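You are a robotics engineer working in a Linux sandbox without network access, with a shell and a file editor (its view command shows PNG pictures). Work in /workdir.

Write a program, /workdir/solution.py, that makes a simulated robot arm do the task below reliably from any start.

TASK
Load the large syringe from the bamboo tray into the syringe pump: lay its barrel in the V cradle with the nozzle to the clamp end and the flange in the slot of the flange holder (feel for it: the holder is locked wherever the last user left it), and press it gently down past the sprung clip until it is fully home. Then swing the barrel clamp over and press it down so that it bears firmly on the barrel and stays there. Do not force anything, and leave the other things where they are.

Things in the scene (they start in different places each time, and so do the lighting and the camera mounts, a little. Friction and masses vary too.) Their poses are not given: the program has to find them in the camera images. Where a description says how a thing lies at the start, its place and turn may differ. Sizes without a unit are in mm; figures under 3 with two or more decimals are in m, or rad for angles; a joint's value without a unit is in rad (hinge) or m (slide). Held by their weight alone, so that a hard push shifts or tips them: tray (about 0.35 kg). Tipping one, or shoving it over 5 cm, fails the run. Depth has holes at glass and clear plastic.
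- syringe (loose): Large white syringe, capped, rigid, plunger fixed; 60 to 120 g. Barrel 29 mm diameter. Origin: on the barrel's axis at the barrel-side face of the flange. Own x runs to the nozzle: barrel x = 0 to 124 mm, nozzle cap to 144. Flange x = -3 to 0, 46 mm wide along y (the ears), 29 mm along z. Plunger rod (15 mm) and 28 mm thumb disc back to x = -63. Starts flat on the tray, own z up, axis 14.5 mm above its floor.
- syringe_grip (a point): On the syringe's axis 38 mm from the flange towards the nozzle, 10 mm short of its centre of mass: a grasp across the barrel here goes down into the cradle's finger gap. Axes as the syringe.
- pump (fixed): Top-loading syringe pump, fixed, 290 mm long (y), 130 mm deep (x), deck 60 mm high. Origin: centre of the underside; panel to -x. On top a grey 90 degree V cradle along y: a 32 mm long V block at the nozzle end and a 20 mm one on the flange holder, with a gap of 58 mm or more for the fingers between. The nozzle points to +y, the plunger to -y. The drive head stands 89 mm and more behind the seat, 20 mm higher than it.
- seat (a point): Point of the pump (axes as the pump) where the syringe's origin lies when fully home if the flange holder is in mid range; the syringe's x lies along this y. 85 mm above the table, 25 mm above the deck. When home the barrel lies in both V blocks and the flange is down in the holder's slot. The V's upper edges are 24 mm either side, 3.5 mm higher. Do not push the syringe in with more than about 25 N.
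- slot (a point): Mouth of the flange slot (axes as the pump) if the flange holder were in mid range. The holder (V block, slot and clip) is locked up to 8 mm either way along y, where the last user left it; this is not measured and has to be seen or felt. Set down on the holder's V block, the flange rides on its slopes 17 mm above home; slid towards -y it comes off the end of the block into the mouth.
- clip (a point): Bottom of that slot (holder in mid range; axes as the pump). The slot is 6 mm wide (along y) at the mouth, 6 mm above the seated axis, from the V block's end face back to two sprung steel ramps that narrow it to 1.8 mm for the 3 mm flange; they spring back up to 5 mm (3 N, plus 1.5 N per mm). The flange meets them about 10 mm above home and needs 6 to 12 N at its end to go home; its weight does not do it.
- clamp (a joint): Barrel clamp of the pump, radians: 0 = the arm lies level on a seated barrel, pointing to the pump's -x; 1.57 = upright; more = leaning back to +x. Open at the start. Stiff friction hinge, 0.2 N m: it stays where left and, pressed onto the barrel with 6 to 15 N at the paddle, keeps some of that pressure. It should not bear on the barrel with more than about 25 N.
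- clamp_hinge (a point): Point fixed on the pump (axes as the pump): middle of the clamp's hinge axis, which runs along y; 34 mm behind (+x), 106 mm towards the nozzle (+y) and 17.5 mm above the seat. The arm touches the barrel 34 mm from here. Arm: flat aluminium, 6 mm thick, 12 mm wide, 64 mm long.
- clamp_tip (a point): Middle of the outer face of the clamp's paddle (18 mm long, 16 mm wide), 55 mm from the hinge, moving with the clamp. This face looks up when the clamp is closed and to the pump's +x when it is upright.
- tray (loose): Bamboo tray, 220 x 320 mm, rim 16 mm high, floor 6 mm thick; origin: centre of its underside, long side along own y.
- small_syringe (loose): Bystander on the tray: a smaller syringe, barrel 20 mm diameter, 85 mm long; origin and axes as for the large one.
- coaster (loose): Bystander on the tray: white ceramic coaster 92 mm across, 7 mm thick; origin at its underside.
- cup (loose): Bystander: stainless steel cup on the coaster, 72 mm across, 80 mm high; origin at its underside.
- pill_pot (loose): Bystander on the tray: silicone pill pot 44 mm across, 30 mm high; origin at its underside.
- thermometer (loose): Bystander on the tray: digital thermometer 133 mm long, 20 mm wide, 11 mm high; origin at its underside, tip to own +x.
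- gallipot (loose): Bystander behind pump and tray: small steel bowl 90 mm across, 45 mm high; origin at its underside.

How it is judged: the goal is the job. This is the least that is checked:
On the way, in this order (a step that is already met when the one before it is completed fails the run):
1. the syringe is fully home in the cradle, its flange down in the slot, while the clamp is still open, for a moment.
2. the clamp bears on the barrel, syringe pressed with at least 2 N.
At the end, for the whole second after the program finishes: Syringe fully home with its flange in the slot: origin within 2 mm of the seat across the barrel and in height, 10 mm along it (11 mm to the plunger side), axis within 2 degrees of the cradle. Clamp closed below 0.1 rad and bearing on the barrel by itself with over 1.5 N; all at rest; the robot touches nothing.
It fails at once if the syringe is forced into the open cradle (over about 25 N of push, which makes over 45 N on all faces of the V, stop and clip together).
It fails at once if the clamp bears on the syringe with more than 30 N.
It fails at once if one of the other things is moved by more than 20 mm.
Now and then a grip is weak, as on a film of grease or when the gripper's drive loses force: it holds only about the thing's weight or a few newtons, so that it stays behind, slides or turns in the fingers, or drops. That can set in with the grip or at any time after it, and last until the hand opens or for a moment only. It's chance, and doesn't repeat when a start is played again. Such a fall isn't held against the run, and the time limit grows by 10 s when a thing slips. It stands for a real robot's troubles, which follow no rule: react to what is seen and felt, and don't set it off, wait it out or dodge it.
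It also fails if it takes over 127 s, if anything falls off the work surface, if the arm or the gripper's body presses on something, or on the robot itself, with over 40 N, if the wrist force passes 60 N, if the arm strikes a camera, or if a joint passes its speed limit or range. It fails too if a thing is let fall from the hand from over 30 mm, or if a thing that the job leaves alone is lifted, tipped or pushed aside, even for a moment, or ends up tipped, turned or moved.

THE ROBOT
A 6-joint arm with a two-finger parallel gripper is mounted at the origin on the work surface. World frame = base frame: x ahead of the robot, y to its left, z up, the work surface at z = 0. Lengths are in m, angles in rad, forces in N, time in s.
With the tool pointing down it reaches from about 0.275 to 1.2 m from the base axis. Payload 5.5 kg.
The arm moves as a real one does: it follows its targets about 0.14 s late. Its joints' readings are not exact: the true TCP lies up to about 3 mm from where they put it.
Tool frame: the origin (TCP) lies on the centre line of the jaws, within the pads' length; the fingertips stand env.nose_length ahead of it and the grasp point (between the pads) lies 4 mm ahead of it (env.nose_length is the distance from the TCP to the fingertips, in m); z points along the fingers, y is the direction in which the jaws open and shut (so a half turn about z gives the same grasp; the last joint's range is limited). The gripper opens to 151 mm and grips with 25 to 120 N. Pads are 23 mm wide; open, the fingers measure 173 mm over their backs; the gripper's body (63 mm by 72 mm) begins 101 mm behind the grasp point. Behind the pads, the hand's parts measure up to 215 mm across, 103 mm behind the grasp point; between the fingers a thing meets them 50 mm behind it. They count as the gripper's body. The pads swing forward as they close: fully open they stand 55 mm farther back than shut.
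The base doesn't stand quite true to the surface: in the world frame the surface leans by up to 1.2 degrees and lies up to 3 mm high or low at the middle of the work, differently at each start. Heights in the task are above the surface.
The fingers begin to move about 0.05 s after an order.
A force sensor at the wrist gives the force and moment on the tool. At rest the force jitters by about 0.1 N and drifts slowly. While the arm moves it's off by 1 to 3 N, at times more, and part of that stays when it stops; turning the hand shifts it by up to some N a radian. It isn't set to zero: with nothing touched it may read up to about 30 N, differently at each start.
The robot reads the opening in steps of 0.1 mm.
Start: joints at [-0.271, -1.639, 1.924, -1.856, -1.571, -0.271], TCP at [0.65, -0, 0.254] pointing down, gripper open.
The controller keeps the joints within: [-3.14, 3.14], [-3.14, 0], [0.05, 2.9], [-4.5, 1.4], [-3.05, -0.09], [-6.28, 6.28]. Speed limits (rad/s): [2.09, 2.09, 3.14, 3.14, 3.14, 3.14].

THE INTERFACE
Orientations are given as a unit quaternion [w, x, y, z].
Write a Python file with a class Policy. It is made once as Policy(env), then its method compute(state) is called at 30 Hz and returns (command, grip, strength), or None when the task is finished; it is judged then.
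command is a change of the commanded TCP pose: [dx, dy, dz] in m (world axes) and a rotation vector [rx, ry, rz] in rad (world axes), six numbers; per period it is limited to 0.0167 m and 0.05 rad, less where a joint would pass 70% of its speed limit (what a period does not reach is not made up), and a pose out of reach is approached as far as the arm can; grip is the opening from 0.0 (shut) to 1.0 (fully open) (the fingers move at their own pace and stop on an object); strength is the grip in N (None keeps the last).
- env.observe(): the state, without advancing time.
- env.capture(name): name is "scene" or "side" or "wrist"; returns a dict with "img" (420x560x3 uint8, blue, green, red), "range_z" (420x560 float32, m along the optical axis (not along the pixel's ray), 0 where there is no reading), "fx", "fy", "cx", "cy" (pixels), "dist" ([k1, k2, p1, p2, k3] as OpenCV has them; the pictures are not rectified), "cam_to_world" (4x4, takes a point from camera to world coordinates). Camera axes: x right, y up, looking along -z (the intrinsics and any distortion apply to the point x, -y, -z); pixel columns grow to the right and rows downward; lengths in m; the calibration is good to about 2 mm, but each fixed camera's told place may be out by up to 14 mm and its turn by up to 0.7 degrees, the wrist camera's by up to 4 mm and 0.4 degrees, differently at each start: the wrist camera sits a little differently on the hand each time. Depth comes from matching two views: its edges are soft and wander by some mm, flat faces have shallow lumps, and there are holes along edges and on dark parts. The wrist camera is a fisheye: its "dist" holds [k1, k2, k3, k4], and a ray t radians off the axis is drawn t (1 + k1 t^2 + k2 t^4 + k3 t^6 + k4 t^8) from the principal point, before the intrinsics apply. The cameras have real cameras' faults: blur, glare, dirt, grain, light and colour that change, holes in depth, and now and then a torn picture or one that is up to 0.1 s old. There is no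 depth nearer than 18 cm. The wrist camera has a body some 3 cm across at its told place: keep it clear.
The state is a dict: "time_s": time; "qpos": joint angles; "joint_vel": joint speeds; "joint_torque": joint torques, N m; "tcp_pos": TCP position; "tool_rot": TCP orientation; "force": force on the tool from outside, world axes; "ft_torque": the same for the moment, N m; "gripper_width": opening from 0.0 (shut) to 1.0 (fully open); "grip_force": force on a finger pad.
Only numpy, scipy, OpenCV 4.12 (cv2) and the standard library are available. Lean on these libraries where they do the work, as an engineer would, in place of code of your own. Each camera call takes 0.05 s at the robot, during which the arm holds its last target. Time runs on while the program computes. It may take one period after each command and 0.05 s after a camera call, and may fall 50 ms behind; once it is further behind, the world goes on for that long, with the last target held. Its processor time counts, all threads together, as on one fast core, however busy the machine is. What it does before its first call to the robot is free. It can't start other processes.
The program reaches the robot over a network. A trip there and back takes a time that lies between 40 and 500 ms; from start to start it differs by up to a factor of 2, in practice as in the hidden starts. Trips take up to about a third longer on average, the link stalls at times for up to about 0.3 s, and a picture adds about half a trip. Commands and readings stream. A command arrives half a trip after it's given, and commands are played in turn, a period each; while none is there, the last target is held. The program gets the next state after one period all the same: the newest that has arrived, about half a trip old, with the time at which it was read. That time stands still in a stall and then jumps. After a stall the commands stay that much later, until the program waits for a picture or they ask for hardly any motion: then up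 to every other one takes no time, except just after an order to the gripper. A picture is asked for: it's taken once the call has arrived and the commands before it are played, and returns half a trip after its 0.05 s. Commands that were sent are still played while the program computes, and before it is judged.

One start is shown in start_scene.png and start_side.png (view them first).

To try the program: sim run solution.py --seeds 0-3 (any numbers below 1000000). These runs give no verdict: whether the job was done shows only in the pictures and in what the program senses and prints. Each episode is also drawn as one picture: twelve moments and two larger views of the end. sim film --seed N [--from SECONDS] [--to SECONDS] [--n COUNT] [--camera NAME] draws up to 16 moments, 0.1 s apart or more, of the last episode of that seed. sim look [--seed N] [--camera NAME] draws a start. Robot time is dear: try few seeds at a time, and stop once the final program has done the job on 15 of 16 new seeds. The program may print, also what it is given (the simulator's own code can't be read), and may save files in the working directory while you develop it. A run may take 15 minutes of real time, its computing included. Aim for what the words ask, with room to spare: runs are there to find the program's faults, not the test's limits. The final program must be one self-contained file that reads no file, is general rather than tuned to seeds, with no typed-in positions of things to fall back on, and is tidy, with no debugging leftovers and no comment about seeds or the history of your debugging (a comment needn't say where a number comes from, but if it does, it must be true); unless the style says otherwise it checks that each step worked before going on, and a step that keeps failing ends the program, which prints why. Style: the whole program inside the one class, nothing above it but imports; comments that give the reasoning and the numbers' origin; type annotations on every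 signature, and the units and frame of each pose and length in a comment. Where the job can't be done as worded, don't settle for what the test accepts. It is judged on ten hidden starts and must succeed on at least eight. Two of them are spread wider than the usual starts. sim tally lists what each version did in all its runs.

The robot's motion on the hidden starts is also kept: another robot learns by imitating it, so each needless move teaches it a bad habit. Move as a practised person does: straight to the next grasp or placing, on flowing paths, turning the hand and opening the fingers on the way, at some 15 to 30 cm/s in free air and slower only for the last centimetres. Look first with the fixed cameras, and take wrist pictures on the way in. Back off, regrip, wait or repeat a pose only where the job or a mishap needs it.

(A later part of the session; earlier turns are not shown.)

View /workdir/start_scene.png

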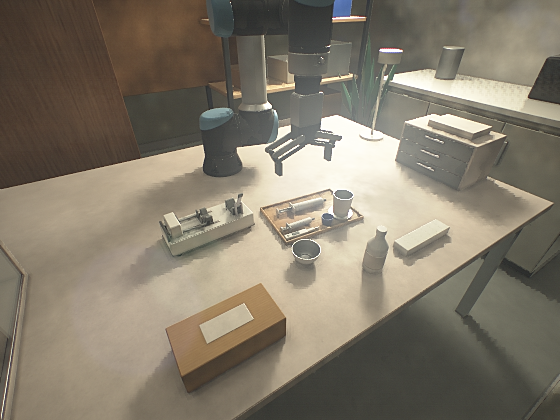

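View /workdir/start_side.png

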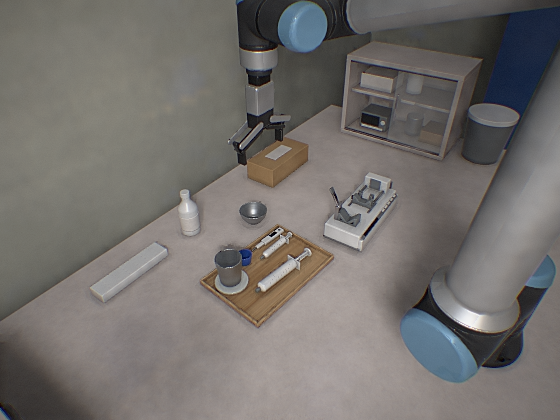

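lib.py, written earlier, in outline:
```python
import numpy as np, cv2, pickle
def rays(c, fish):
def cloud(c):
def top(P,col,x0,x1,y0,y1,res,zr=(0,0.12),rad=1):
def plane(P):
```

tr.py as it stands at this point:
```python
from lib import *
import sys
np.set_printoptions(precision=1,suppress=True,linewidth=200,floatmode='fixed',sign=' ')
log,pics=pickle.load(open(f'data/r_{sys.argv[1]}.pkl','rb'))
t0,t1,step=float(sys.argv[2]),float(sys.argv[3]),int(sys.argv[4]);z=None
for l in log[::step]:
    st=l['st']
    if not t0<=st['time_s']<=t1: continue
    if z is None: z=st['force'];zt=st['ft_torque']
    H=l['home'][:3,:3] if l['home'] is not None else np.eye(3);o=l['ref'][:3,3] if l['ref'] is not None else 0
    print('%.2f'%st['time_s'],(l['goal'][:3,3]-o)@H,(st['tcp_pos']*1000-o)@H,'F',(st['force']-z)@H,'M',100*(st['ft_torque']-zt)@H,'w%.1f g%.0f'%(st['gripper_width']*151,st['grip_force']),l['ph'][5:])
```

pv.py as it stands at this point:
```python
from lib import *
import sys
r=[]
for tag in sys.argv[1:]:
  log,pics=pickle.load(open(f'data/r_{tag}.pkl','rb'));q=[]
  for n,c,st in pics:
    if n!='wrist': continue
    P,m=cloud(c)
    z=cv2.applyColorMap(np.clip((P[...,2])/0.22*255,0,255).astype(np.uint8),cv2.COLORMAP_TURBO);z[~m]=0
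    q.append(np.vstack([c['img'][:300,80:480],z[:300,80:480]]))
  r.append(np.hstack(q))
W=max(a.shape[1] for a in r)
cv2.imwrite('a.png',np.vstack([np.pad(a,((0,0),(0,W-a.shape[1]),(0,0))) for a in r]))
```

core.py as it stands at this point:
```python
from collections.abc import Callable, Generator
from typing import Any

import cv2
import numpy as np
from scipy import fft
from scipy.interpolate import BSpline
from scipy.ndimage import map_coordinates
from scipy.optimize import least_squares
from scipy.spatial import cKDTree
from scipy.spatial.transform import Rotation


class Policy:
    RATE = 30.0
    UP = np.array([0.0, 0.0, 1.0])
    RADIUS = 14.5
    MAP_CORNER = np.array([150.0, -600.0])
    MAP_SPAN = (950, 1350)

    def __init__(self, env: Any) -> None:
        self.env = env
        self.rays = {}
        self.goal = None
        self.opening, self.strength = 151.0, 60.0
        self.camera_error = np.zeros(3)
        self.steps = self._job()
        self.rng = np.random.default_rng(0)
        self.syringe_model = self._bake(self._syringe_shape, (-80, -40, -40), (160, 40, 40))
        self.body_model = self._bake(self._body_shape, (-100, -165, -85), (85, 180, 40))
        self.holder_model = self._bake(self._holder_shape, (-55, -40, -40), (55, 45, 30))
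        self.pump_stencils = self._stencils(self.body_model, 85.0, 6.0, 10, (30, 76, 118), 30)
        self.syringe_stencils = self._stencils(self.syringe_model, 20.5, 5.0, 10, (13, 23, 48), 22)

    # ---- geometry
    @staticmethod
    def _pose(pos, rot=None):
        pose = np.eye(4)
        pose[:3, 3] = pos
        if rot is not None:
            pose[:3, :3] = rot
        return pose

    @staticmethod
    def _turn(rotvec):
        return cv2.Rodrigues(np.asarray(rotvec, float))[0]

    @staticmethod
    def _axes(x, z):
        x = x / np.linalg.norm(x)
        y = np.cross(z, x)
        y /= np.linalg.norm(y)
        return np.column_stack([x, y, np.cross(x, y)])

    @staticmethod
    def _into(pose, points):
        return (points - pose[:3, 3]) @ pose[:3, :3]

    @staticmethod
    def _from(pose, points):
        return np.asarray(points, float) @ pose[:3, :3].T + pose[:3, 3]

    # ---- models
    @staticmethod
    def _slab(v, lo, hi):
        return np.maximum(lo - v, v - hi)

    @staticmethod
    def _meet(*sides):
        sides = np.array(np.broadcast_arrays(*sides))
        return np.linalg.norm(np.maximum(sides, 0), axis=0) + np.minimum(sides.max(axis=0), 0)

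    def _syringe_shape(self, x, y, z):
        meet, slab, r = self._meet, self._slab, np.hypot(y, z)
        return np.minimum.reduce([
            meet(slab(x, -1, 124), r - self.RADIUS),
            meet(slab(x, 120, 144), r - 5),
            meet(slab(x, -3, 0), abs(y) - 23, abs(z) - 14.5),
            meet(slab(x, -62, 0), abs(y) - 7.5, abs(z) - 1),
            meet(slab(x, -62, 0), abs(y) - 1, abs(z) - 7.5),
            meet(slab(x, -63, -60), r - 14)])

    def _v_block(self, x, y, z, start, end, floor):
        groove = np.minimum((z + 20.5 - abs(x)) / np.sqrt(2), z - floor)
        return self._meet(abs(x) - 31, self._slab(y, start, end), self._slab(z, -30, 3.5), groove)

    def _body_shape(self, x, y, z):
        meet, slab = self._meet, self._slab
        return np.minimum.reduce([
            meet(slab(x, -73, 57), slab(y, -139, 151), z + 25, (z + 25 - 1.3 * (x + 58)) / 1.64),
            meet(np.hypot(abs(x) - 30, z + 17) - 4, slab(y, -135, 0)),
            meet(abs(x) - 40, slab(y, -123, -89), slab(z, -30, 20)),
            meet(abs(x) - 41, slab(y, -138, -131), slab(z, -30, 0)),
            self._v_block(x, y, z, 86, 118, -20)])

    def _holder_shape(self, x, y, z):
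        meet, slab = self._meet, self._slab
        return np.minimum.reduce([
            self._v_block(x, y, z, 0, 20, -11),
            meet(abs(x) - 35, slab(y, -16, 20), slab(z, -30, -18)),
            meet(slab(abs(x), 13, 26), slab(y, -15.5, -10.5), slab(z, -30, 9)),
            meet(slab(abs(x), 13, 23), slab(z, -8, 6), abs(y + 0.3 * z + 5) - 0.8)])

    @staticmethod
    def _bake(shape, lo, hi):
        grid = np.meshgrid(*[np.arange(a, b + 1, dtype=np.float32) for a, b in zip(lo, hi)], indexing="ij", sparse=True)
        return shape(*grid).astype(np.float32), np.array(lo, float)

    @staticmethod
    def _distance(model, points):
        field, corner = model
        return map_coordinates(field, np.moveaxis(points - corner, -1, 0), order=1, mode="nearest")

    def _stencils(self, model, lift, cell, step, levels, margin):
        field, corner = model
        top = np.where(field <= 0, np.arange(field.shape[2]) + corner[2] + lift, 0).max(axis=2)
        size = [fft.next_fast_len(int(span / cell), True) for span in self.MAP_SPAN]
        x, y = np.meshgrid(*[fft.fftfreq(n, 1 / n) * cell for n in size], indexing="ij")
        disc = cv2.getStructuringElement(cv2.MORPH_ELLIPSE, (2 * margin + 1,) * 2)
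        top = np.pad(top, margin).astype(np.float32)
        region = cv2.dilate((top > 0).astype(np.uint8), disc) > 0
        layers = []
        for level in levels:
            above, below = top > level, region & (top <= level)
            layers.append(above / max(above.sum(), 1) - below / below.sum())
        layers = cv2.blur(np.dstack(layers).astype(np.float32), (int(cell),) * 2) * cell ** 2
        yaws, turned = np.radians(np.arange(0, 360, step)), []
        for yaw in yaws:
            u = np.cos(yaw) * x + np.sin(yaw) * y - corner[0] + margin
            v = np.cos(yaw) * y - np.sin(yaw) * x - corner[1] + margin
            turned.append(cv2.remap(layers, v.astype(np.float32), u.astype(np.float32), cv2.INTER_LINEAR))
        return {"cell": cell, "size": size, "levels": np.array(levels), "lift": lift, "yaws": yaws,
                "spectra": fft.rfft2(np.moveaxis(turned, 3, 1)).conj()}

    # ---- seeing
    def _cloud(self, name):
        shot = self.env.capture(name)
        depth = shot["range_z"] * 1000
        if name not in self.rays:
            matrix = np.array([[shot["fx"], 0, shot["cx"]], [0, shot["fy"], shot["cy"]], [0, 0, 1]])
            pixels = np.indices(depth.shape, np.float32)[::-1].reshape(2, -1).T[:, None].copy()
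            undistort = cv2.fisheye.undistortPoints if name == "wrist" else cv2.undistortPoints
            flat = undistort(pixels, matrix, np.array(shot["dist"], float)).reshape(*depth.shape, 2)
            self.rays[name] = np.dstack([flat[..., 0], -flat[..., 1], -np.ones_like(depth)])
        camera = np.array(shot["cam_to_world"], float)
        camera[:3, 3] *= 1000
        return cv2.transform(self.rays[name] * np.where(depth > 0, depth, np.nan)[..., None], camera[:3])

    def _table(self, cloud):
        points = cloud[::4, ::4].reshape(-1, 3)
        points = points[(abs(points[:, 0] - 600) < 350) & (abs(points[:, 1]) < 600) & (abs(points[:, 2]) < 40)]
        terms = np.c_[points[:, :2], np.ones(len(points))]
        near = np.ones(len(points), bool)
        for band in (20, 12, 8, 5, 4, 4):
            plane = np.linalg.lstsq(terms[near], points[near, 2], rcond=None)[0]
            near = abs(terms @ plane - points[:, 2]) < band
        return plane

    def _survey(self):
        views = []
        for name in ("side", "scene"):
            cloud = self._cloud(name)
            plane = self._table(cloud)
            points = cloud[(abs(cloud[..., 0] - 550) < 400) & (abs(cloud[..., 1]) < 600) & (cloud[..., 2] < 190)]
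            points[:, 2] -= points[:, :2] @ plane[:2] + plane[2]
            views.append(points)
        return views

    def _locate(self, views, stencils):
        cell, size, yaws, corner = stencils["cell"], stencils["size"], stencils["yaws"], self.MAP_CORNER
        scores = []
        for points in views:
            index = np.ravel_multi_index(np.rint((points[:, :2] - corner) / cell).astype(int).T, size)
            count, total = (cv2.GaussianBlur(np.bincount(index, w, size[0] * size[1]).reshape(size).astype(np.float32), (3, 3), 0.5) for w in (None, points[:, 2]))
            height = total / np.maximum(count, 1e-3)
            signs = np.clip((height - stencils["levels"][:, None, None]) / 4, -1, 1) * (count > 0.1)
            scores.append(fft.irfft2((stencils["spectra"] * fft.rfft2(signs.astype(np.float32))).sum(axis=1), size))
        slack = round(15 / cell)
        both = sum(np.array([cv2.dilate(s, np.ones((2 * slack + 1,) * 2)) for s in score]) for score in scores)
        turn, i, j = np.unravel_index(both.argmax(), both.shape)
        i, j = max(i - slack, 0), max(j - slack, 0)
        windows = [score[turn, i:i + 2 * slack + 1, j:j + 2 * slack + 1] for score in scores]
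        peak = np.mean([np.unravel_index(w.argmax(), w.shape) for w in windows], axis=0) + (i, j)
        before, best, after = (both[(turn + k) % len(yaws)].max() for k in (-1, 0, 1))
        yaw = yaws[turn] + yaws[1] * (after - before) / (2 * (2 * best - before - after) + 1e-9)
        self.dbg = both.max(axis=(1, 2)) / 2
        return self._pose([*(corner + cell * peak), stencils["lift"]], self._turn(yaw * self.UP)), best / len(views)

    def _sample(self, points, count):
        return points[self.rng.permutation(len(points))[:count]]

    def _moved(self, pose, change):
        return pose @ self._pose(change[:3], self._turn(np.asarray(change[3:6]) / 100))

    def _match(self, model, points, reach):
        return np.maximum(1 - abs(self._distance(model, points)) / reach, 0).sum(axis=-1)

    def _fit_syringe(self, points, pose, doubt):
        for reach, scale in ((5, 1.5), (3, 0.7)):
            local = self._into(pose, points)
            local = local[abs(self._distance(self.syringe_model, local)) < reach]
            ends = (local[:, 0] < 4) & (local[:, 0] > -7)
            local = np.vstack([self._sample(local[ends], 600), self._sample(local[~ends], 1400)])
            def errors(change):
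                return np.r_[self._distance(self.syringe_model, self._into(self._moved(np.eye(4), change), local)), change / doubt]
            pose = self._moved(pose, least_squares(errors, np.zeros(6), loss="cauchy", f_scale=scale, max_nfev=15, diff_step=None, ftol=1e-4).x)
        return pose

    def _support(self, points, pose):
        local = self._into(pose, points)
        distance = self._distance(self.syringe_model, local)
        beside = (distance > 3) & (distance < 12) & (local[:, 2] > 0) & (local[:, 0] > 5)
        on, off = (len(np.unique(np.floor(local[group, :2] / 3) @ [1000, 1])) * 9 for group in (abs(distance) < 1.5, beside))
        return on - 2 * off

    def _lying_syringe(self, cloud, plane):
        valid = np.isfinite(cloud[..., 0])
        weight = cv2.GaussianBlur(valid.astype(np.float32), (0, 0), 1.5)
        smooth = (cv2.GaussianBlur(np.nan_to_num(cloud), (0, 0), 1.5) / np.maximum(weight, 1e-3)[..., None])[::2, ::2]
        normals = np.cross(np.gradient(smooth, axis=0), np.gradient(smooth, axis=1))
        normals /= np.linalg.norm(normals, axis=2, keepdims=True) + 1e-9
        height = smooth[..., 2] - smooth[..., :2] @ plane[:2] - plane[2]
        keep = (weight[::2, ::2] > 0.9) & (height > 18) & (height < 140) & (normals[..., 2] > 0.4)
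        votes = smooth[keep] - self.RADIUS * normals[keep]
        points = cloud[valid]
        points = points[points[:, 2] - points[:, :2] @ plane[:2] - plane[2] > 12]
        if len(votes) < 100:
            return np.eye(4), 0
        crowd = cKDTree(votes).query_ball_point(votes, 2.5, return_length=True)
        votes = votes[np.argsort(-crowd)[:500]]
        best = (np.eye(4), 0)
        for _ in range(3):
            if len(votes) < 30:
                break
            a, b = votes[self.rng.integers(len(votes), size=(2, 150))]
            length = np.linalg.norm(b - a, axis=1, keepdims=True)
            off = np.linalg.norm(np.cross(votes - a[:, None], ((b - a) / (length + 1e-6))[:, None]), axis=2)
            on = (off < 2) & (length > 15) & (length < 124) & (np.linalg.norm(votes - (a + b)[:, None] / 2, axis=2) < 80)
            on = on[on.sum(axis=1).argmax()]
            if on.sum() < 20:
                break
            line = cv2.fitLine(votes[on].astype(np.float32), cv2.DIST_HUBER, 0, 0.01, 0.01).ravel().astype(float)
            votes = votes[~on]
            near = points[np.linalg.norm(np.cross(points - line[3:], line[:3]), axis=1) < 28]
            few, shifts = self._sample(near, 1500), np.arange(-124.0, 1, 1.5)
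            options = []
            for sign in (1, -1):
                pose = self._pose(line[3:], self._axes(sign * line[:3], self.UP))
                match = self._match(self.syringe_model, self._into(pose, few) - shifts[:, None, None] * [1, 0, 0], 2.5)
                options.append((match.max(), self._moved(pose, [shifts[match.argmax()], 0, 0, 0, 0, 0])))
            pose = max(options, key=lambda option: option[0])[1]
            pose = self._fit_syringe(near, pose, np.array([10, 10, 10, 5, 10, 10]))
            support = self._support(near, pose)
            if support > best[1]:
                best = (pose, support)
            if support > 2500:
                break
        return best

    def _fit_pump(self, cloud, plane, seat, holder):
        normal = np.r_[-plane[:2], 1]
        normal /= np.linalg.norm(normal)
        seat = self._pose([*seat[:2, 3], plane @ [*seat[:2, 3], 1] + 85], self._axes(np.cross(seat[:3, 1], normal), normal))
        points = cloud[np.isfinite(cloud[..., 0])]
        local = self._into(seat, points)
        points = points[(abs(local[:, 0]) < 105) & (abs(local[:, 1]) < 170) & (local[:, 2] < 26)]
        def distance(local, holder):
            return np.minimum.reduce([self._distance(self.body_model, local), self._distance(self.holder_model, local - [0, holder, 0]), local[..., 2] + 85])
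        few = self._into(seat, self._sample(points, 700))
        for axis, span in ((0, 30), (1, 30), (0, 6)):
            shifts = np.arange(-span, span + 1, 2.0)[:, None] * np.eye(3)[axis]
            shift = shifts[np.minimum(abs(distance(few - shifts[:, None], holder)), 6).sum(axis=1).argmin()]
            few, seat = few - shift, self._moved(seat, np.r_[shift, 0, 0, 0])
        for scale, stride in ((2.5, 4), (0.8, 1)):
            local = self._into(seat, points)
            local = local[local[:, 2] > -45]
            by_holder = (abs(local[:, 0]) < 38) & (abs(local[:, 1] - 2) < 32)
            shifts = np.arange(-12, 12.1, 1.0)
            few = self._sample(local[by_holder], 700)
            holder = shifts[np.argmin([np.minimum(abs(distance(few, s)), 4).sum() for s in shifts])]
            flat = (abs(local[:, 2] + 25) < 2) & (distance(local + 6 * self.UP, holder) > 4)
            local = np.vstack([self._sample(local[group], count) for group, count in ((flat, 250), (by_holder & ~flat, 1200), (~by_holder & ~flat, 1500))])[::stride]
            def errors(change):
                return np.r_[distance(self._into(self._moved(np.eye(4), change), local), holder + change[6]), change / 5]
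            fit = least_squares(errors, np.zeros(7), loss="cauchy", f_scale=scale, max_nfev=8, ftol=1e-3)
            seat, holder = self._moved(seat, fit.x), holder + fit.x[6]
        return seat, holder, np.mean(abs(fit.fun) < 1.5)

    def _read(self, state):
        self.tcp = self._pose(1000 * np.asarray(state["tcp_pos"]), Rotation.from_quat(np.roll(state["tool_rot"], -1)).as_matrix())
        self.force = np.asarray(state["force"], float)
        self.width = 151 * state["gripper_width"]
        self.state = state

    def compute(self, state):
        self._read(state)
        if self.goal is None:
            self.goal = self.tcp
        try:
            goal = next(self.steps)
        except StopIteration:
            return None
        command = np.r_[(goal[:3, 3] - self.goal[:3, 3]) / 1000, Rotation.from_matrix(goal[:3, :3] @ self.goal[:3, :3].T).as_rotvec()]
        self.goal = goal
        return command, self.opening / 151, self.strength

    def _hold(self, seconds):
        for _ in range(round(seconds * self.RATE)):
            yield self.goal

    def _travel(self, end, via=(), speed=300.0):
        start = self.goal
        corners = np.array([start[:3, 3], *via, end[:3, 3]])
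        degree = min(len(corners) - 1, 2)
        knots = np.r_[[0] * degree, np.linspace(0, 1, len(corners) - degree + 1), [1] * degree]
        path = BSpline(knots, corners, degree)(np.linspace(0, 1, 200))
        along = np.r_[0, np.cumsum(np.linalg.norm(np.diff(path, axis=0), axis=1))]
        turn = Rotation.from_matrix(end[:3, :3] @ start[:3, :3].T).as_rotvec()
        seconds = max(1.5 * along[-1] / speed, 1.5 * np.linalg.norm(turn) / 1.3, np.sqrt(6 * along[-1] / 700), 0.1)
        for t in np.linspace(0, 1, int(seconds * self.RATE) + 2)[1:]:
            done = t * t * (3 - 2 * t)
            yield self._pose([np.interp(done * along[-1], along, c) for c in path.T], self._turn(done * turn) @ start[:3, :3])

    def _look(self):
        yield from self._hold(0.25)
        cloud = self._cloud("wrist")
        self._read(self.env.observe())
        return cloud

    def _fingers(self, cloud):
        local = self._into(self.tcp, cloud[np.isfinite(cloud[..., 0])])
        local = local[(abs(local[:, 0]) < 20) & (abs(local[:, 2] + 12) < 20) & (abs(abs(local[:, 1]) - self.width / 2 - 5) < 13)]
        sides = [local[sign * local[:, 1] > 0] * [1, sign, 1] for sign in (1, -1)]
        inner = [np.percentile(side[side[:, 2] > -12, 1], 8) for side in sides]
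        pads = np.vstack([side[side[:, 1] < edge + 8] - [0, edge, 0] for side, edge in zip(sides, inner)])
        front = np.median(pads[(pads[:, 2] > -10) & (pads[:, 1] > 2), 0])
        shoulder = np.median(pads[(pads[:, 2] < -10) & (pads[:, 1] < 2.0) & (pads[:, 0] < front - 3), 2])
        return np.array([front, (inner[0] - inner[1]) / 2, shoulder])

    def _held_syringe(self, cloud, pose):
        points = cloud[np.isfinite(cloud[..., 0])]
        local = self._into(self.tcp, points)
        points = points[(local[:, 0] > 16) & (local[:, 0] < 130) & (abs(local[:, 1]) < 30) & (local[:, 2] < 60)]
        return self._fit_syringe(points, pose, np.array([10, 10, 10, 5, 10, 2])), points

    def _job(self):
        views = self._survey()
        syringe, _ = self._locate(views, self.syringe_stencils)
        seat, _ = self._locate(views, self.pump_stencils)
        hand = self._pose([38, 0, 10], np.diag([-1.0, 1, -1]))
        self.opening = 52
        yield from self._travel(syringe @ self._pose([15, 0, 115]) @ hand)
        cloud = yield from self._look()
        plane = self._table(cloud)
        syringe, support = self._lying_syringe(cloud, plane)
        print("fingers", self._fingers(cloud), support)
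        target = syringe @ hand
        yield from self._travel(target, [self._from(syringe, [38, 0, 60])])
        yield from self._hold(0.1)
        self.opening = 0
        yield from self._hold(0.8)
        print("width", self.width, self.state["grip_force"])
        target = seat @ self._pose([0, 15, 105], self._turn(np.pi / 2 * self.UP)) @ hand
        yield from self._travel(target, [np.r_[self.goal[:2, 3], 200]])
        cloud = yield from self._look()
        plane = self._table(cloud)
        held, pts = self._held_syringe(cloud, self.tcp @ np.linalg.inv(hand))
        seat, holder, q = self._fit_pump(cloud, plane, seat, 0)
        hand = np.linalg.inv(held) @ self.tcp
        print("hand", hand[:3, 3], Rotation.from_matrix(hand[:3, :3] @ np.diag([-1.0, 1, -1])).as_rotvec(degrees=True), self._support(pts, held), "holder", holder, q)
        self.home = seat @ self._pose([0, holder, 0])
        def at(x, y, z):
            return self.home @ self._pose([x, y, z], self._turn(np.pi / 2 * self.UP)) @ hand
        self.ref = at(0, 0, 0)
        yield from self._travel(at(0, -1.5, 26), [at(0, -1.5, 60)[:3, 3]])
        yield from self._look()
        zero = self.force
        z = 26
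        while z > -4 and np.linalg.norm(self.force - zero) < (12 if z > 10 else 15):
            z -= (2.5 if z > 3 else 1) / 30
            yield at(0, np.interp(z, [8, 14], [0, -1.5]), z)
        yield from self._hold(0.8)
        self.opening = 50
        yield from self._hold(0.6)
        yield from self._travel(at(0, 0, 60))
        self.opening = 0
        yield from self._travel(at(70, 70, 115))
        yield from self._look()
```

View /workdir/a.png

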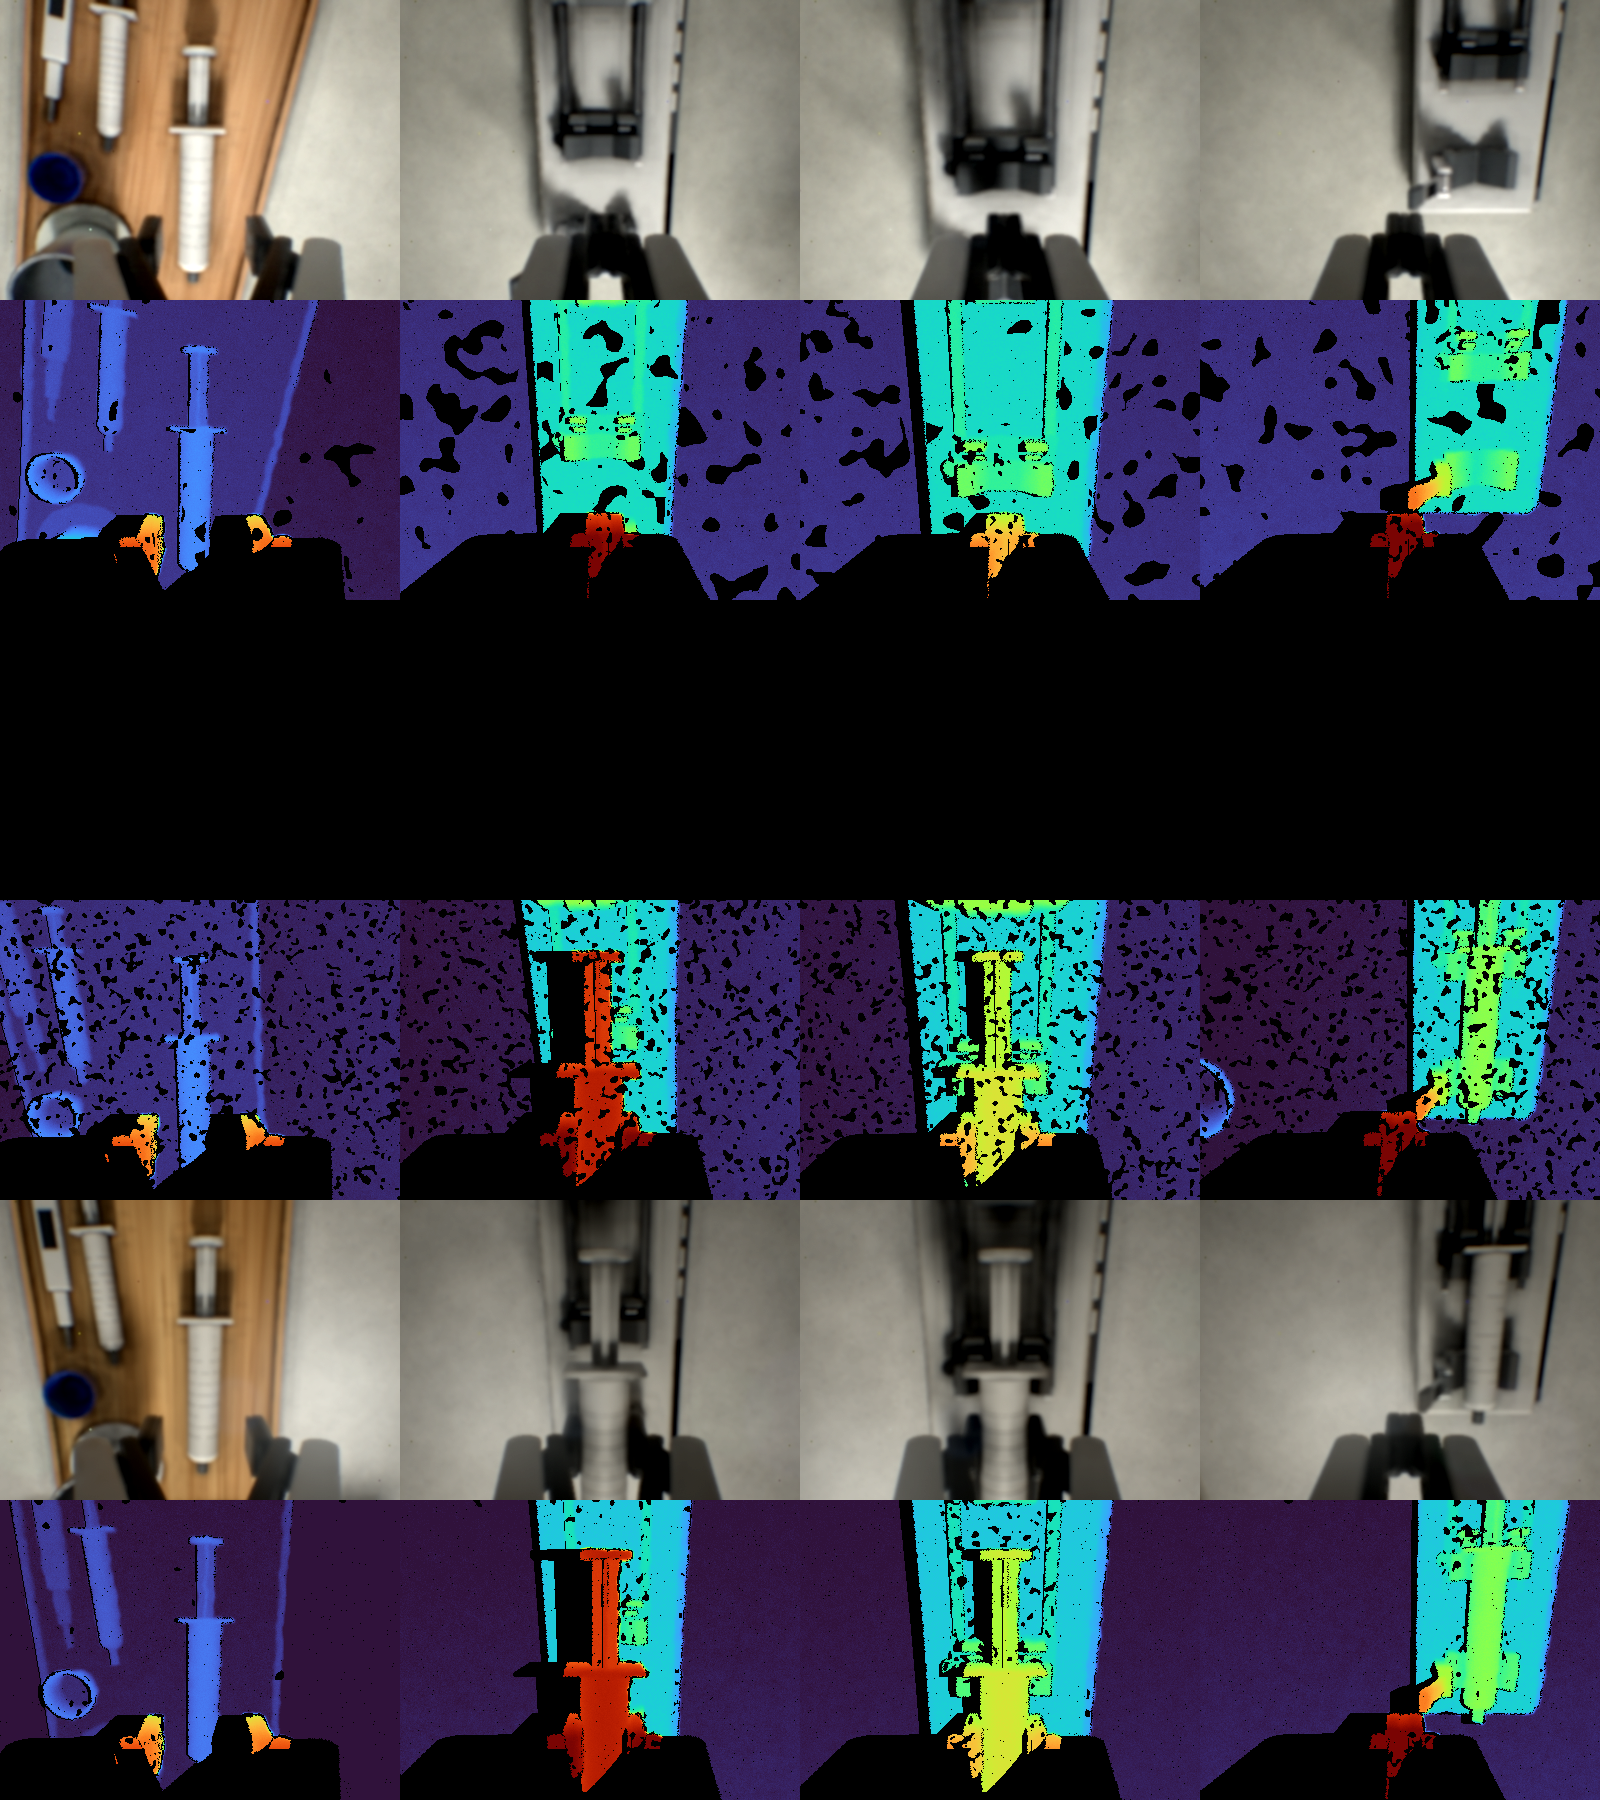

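```bash
cd /workdir; sed -i 's/order=1, mode="nearest")/float, order=1, mode="nearest")/' core.py; sed -i 's/max_nfev=8, ftol=1e-3/max_nfev=15, ftol=1e-4/' core.py
cat > t2.py <<'E'
from lib import *
import time,core
from scipy.spatial.transform import Rotation as R
np.set_printoptions(precision=2,suppress=True,linewidth=200)
class E:
    def capture(s,n): return s.d
e=E();p=core.Policy(e);cv2.setNumThreads(1)
def sh(T): return T[:3,3],R.from_matrix(T[:3,:3]).as_euler('ZYX',degrees=True)
ims=[]
for tag in ('3680','7462','0013'):
    log,pics=pickle.load(open(f'data/r_{tag}.pkl','rb'));H=log[-1]['home'];Hi=np.linalg.inv(H)
    for k in (3,4,5):
        e.d=pics[k][1];p._read(pics[k][2]);c=p._cloud('wrist');pl=p._table(c)
        for dx,dy,a in((0,0,0),(12,-15,3),(-12,10,-3)):
            t=time.process_time();T,h,q=p._fit_pump(c,pl,p._moved(H,[dx,dy,0,0,0,a*1.745]),0);print(tag,k,'pump',*sh(Hi@p._moved(T,[0,h,0,0,0,0])),round(h,2),round(q,2),round(time.process_time()-t,2))
        if tag=='3680': continue
        if k<5:
            hand=p._pose([38,0,10],np.diag([-1.0,1,-1]))
            S,_=p._held_syringe(c,p.tcp@np.linalg.inv(hand));print('     held',*sh(hand@np.linalg.inv(p.tcp)@S))
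        else:
            S,s=p._lying_syringe(c,pl);print('     lying',*sh(np.linalg.inv(p._moved(T,[0,h,0,0,0,0]))@S),s)
    Q=p._into(T,c[np.isfinite(c[...,0])]);Q=Q[(Q[:,1]>70)&(Q[:,2]>-30)]
    ims.append(np.hstack([scat(Q[:,[0,2]],(-40,100),(-30,120),4),scat(Q[:,[1,2]],(60,160),(-30,120),4),scat(Q[Q[:,2]>10][:,[0,1]],(-40,100),(40,190),4)]))
cv2.imwrite('a.png',np.vstack(ims))
E
python3 t2.py; python3 tr.py 7462 4.7 6 2;python3 tr.py 0013 4.7 6 2
```

View /workdir/a.png

```text
3680 3 pump [-0.22 -0.11  0.  ] [ 0.07 -0.15 -0.02] 4.99 0.82 0.57
3680 3 pump [-0.21 -0.17 -0.02] [ 0.17 -0.12 -0.01] 4.72 0.82 0.61
3680 3 pump [-0.28 -0.14 -0.03] [ 0.07 -0.12  0.01] 4.79 0.83 0.68
3680 4 pump [-0.75 -0.17 -0.07] [ 0.09 -0.11 -0.08] 4.43 0.87 0.51
3680 4 pump [-0.72 -0.09  0.03] [ 0.09 -0.18  0.  ] 4.49 0.87 0.51
3680 4 pump [-0.72 -0.3  -0.01] [ 0.02 -0.15 -0.03] 4.46 0.87 0.51
3680 5 pump [ 0.15 -0.22 -0.68] [ 0.3  -0.11 -0.04] 7.55 0.78 0.51
3680 5 pump [ 0.09 -0.31 -0.73] [ 0.34 -0.17  0.05] 7.53 0.79 0.53
3680 5 pump [ 0.2  -0.55 -0.69] [ 0.31 -0.18 -0.  ] 7.35 0.8 0.53
7462 3 pump [-0.53 -0.33 -0.04] [ 0.27 -0.27  0.  ] -2.96 0.74 0.52
7462 3 pump [-0.7  -0.09  0.  ] [ 0.34 -0.47 -0.07] -2.59 0.74 0.51
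7462 3 pump [-0.65 -0.27  0.03] [ 0.32 -0.47 -0.07] -2.9 0.75 0.47
     held [ 0.26 -3.4  -1.07] [ 0.34  0.07 -0.65]
7462 4 pump [-0.65 -0.53  0.06] [ 0.25 -0.2  -0.03] -2.99 0.77 0.59
7462 4 pump [-0.7 -0.4  0. ] [ 0.13 -0.17 -0.08] -1.0 0.77 0.6
7462 4 pump [-0.62 -0.46 -0.11] [ 0.21 -0.09 -0.12] -2.81 0.77 0.57
     held [ 0.26 -3.51 -0.95] [-0.    0.02 -0.09]
7462 5 pump [ 0.04  0.32 -0.46] [ 0.08  0.27 -0.05] 0.16 0.55 0.63
7462 5 pump [ 0.19 -0.   -0.42] [ 0.2   0.31 -0.09] -0.0 0.5 0.63
7462 5 pump [ 0.17  0.19 -0.43] [ 0.32  0.18 -0.11] 0.2 0.53 0.54
     lying [0.97 0.1  1.05] [89.77 -0.05 -1.57] 3393
0013 3 pump [ 0.18  0.32 -0.39] [ 0.33  0.47 -0.29] 6.49 0.77 0.54
0013 3 pump [ 0.07  0.21 -0.33] [ 0.34  0.35 -0.33] 6.11 0.76 0.51
0013 3 pump [ 0.11  0.28 -0.36] [ 0.31  0.41 -0.24] 6.53 0.78 0.52
     held [-0.23  0.41 -0.52] [-0.49  0.24 -0.36]
0013 4 pump [0.35 0.31 0.29] [ 0.24  0.15 -0.08] 4.0 0.79 0.55
0013 4 pump [0.3  0.29 0.28] [ 0.38  0.18 -0.12] 3.68 0.77 0.5
0013 4 pump [0.34 0.3  0.28] [ 0.34  0.25 -0.06] 3.88 0.79 0.53
     held [-0.18  0.52 -0.33] [-0.31  0.4  -0.13]
0013 5 pump [-0.14  0.35 -0.12] [ 0.25  0.41 -0.15] 6.76 0.5 0.69
0013 5 pump [-0.12  0.38 -0.17] [ 0.2   0.39 -0.09] 7.03 0.52 0.59
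0013 5 pump [-0.11  0.26 -0.11] [ 0.32  0.39 -0.17] 6.49 0.53 0.58
     lying [-0.03 -0.81  0.46] [89.97 -0.01 -4.76] 3285
4.75 [ 472.2  161.2   34.1] [ 471.2  161.9   73.8] F [ 0.0  0.0  0.0] M [ 0.0  0.0  0.0] w52.0 g0 _hold
4.81 [ 472.2  161.2   34.1] [ 471.6  161.6   65.0] F [-0.4 -0.1 -0.3] M [-0.3 -0.5 -0.3] w52.0 g0 _hold
4.88 [ 472.2  161.2   34.1] [ 471.9  161.4   54.6] F [-0.3 -0.5 -0.7] M [ 0.3 -0.2  0.1] w52.0 g0 _hold
4.95 [ 472.2  161.2   34.1] [ 472.1  161.3   47.0] F [-0.6 -0.7 -1.0] M [ 1.2 -2.1  0.0] w52.0 g0 _hold
5.02 [ 472.2  161.2   34.1] [ 472.0  161.2   41.0] F [-0.5 -0.5 -0.7] M [ 0.3  0.7  0.0] w52.0 g0 _hold
5.08 [ 472.2  161.2   34.1] [ 471.9  161.2   37.1] F [-0.8  0.2 -1.0] M [ 0.9  1.6 -0.6] w52.0 g0 _hold
5.15 [ 472.2  161.2   34.1] [ 471.9  161.2   35.3] F [-0.4 -0.1 -0.2] M [ 0.5  1.1  0.0] w52.0 g0 _hold
5.22 [ 472.2  161.2   34.1] [ 472.0  161.2   34.6] F [-0.4  0.1 -0.2] M [ 0.4  0.1 -0.6] w45.6 g0 _hold
5.28 [ 472.2  161.2   34.1] [ 472.1  161.2   34.3] F [-2.6 -0.2 -0.6] M [-6.4 53.2 -0.8] w35.0 g0 _hold
5.35 [ 472.2  161.2   34.1] [ 472.5  161.1   34.5] F [-9.5 -0.3 32.7] M [   1.4  371.4    0.8] w25.6 g56 _hold
5.42 [ 472.2  161.2   34.1] [ 472.9  161.2   34.8] F [-3.3  0.1 13.1] M [  7.7 124.3  -1.6] w25.1 g60 _hold
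5.48 [ 472.2  161.2   34.1] [ 472.9  161.2   34.8] F [-3.7  0.2 13.4] M [  6.6 134.3  -2.0] w25.1 g60 _hold
5.55 [ 472.2  161.2   34.1] [ 472.9  161.2   34.8] F [-3.8  0.0 13.6] M [  7.1 136.5  -1.9] w25.1 g60 _hold
5.62 [ 472.2  161.1   35.4] [ 472.9  161.2   34.8] F [-3.8  0.0 13.6] M [  6.5 137.7  -2.2] w25.1 g60 _travel
5.68 [ 472.2  161.1   39.2] [ 472.9  161.2   34.8] F [-3.8 -0.1 13.6] M [  6.7 138.2  -2.2] w25.1 g60 _travel
5.75 [ 472.2  160.8   45.3] [ 472.9  161.2   34.8] F [-3.7  0.1 13.6] M [  6.4 138.2  -2.4] w25.1 g60 _travel
5.82 [ 472.2  160.0   53.4] [ 472.9  161.2   34.8] F [-3.8  0.0 13.6] M [  6.2 138.5  -2.6] w25.1 g60 _travel
5.88 [ 472.3  158.4   63.5] [ 472.9  161.2   34.8] F [-3.9 -0.2 13.5] M [  6.7 138.3  -2.3] w25.1 g60 _travel
5.95 [ 472.4  155.6   75.1] [ 472.9  161.2   34.8] F [-3.8  0.1 13.4] M [  6.6 136.7  -2.4] w25.1 g60 _travel
4.74 [ 537.2 -192.0   27.3] [ 537.2 -191.8   36.2] F [ 0.0  0.0  0.0] M [ 0.0  0.0  0.0] w52.0 g0 _hold
4.82 [ 537.2 -192.0   27.3] [ 537.0 -191.8   31.1] F [ 0.1  0.5 -0.3] M [ 0.2  0.3 -0.4] w52.0 g0 _hold
4.88 [ 537.2 -192.0   27.3] [ 537.0 -191.8   28.8] F [ 0.0 -0.0  0.3] M [ 1.6 -0.1  0.6] w52.0 g0 _hold
4.94 [ 537.2 -192.0   27.3] [ 537.1 -191.9   27.9] F [-0.1  0.0  0.4] M [ 0.2 -1.2  0.6] w49.5 g0 _hold
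5.01 [ 537.2 -192.0   27.3] [ 537.1 -191.9   27.5] F [-0.1 -0.0  0.4] M [ 0.3 -1.2 -0.0] w39.0 g0 _hold
5.08 [ 537.2 -192.0   27.3] [ 537.2 -192.0   27.4] F [-5.6  1.5  9.1] M [  45.4  183.2    3.6] w28.4 g7 _hold
5.14 [ 537.2 -192.0   27.3] [ 537.7 -192.3   27.9] F [-2.7  2.6 13.3] M [100.9 102.6  -0.1] w25.5 g60 _hold
5.21 [ 537.2 -192.0   27.3] [ 537.7 -192.3   27.9] F [-3.0  2.7 14.3] M [113.1 110.1  -0.0] w25.5 g60 _hold
5.28 [ 537.2 -192.0   27.3] [ 537.7 -192.3   27.9] F [-3.0  2.7 14.5] M [114.2 112.1  -0.4] w25.5 g60 _hold
5.35 [ 537.2 -192.0   27.3] [ 537.7 -192.3   27.9] F [-3.0  2.9 14.4] M [114.5 113.4  -0.0] w25.5 g60 _hold
5.41 [ 537.2 -192.0   27.5] [ 537.7 -192.3   27.9] F [-2.9  3.0 14.3] M [ 114.6  113.1    0.6] w25.5 g60 _travel
5.47 [ 537.2 -192.0   29.5] [ 537.7 -192.3   27.9] F [-2.8  2.8 14.3] M [ 114.7  113.3    0.3] w25.5 g60 _travel
5.55 [ 537.2 -191.8   33.3] [ 537.7 -192.3   27.9] F [-2.9  2.7 14.1] M [ 115.0  113.0    0.2] w25.5 g60 _travel
5.61 [ 537.1 -191.5   38.9] [ 537.7 -192.3   27.9] F [-2.9  2.7 14.1] M [115.2 113.7  -0.2] w25.5 g60 _travel
5.68 [ 537.0 -190.6   46.0] [ 537.7 -192.3   27.9] F [-3.0  2.6 14.2] M [ 114.7  113.7    0.4] w25.5 g60 _travel
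5.74 [ 536.7 -189.0   54.7] [ 537.7 -192.3   27.9] F [-1.7  2.1 11.1] M [ 80.6  66.2   0.2] w25.5 g60 _travel
5.81 [ 536.2 -186.2   64.5] [ 537.5 -192.2   28.2] F [-0.3  0.2 -0.8] M [-0.9 -0.7  0.2] w25.2 g61 _travel
5.87 [ 535.5 -182.0   75.3] [ 537.1 -191.9   29.2] F [-0.5 -0.3 -0.9] M [ 1.7  0.9  1.2] w25.2 g61 _travel
5.95 [ 534.5 -176.1   86.6] [ 537.0 -191.6   33.2] F [-0.5  0.1 -1.2] M [-2.1 -0.6  0.0] w25.2 g61 _travel
```

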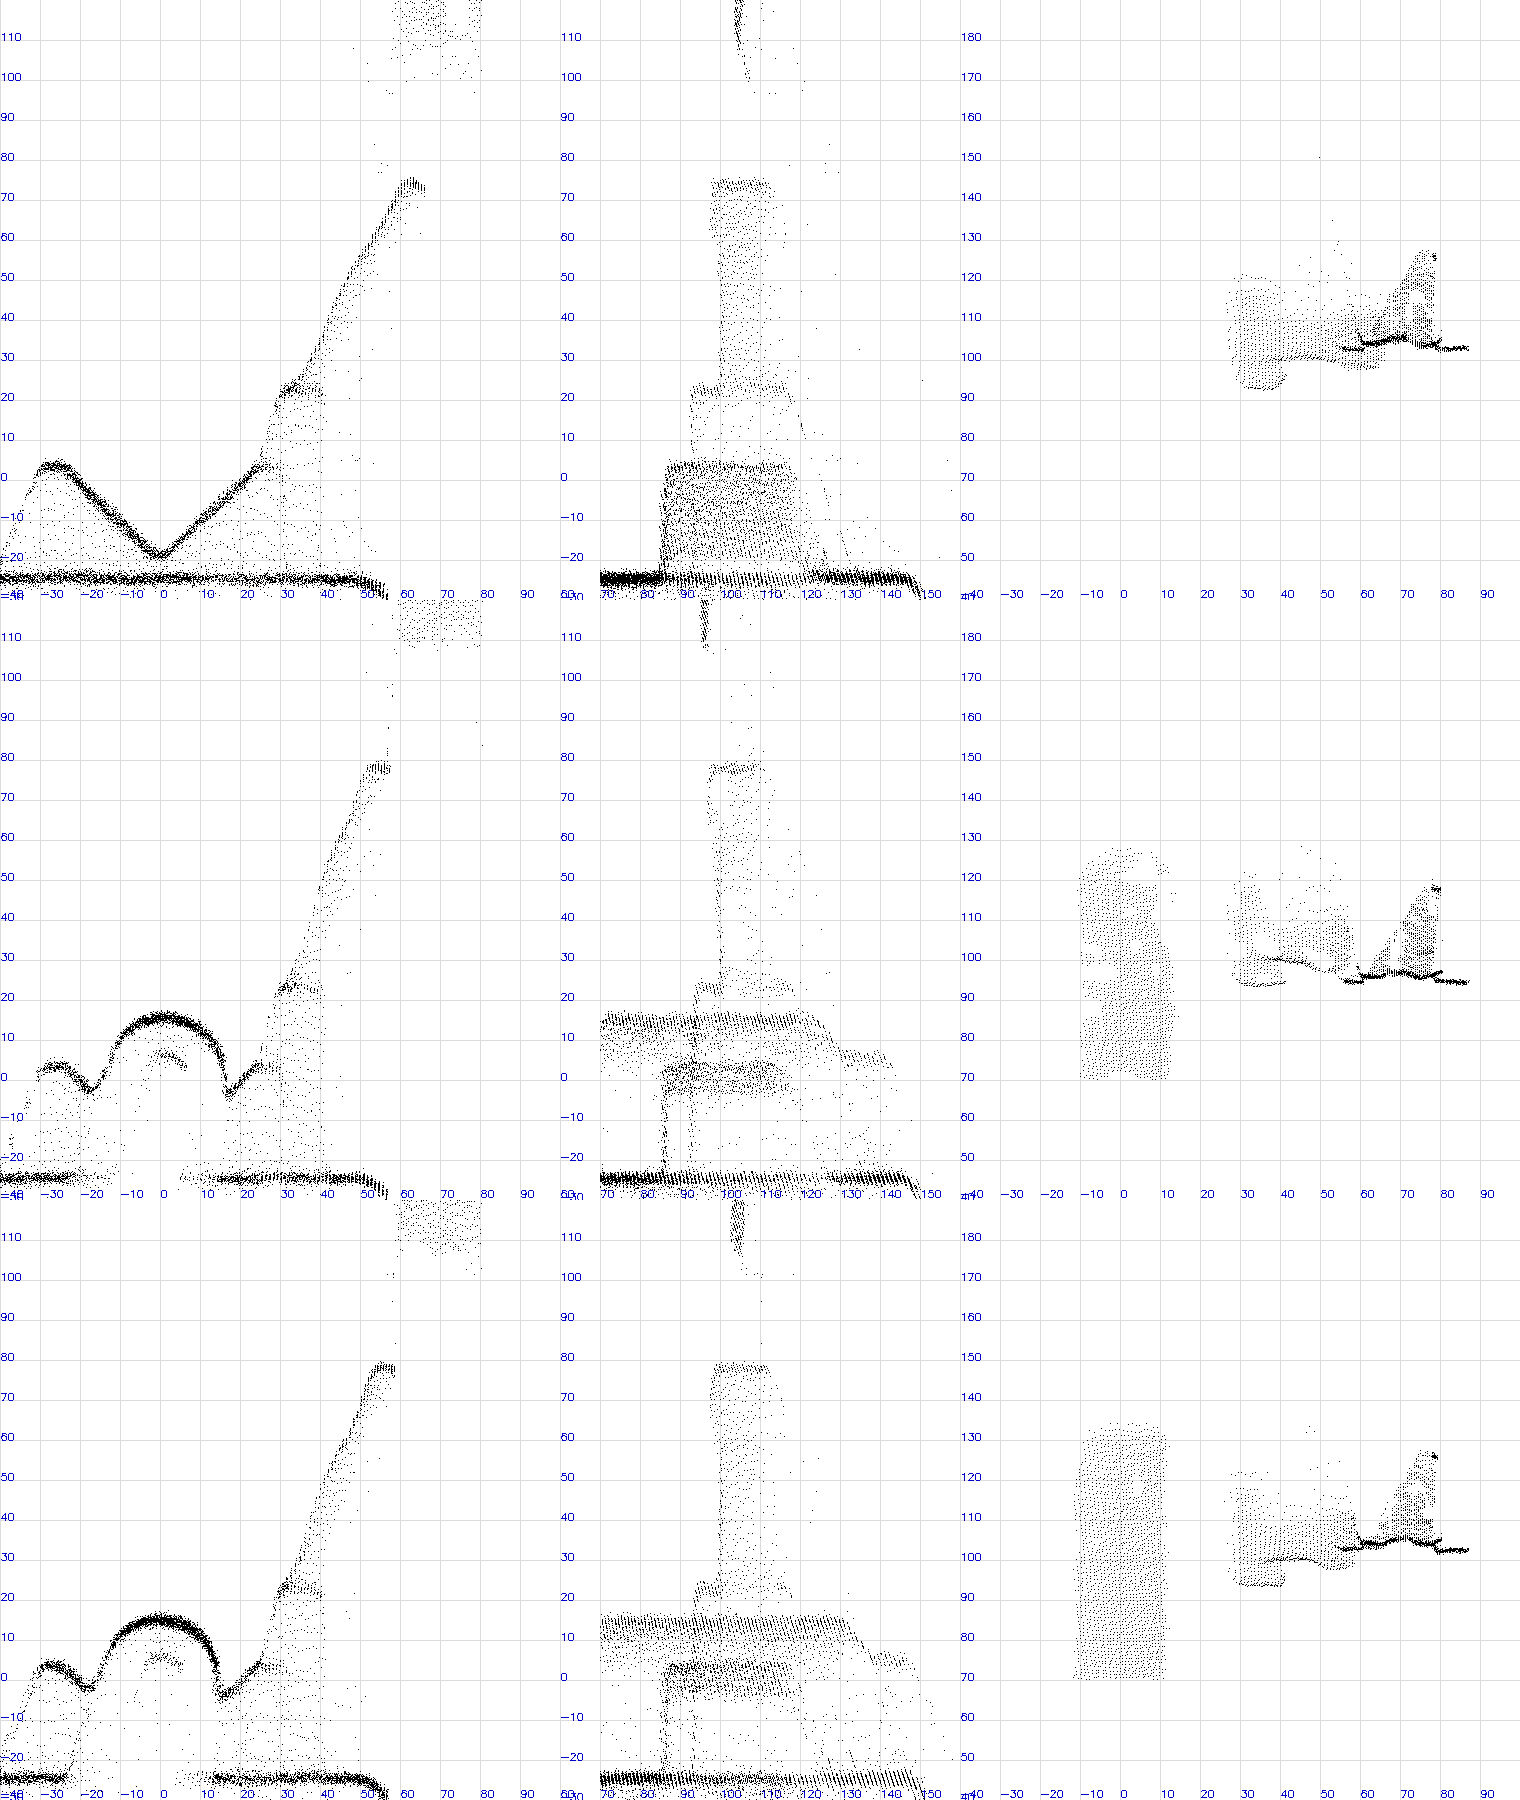

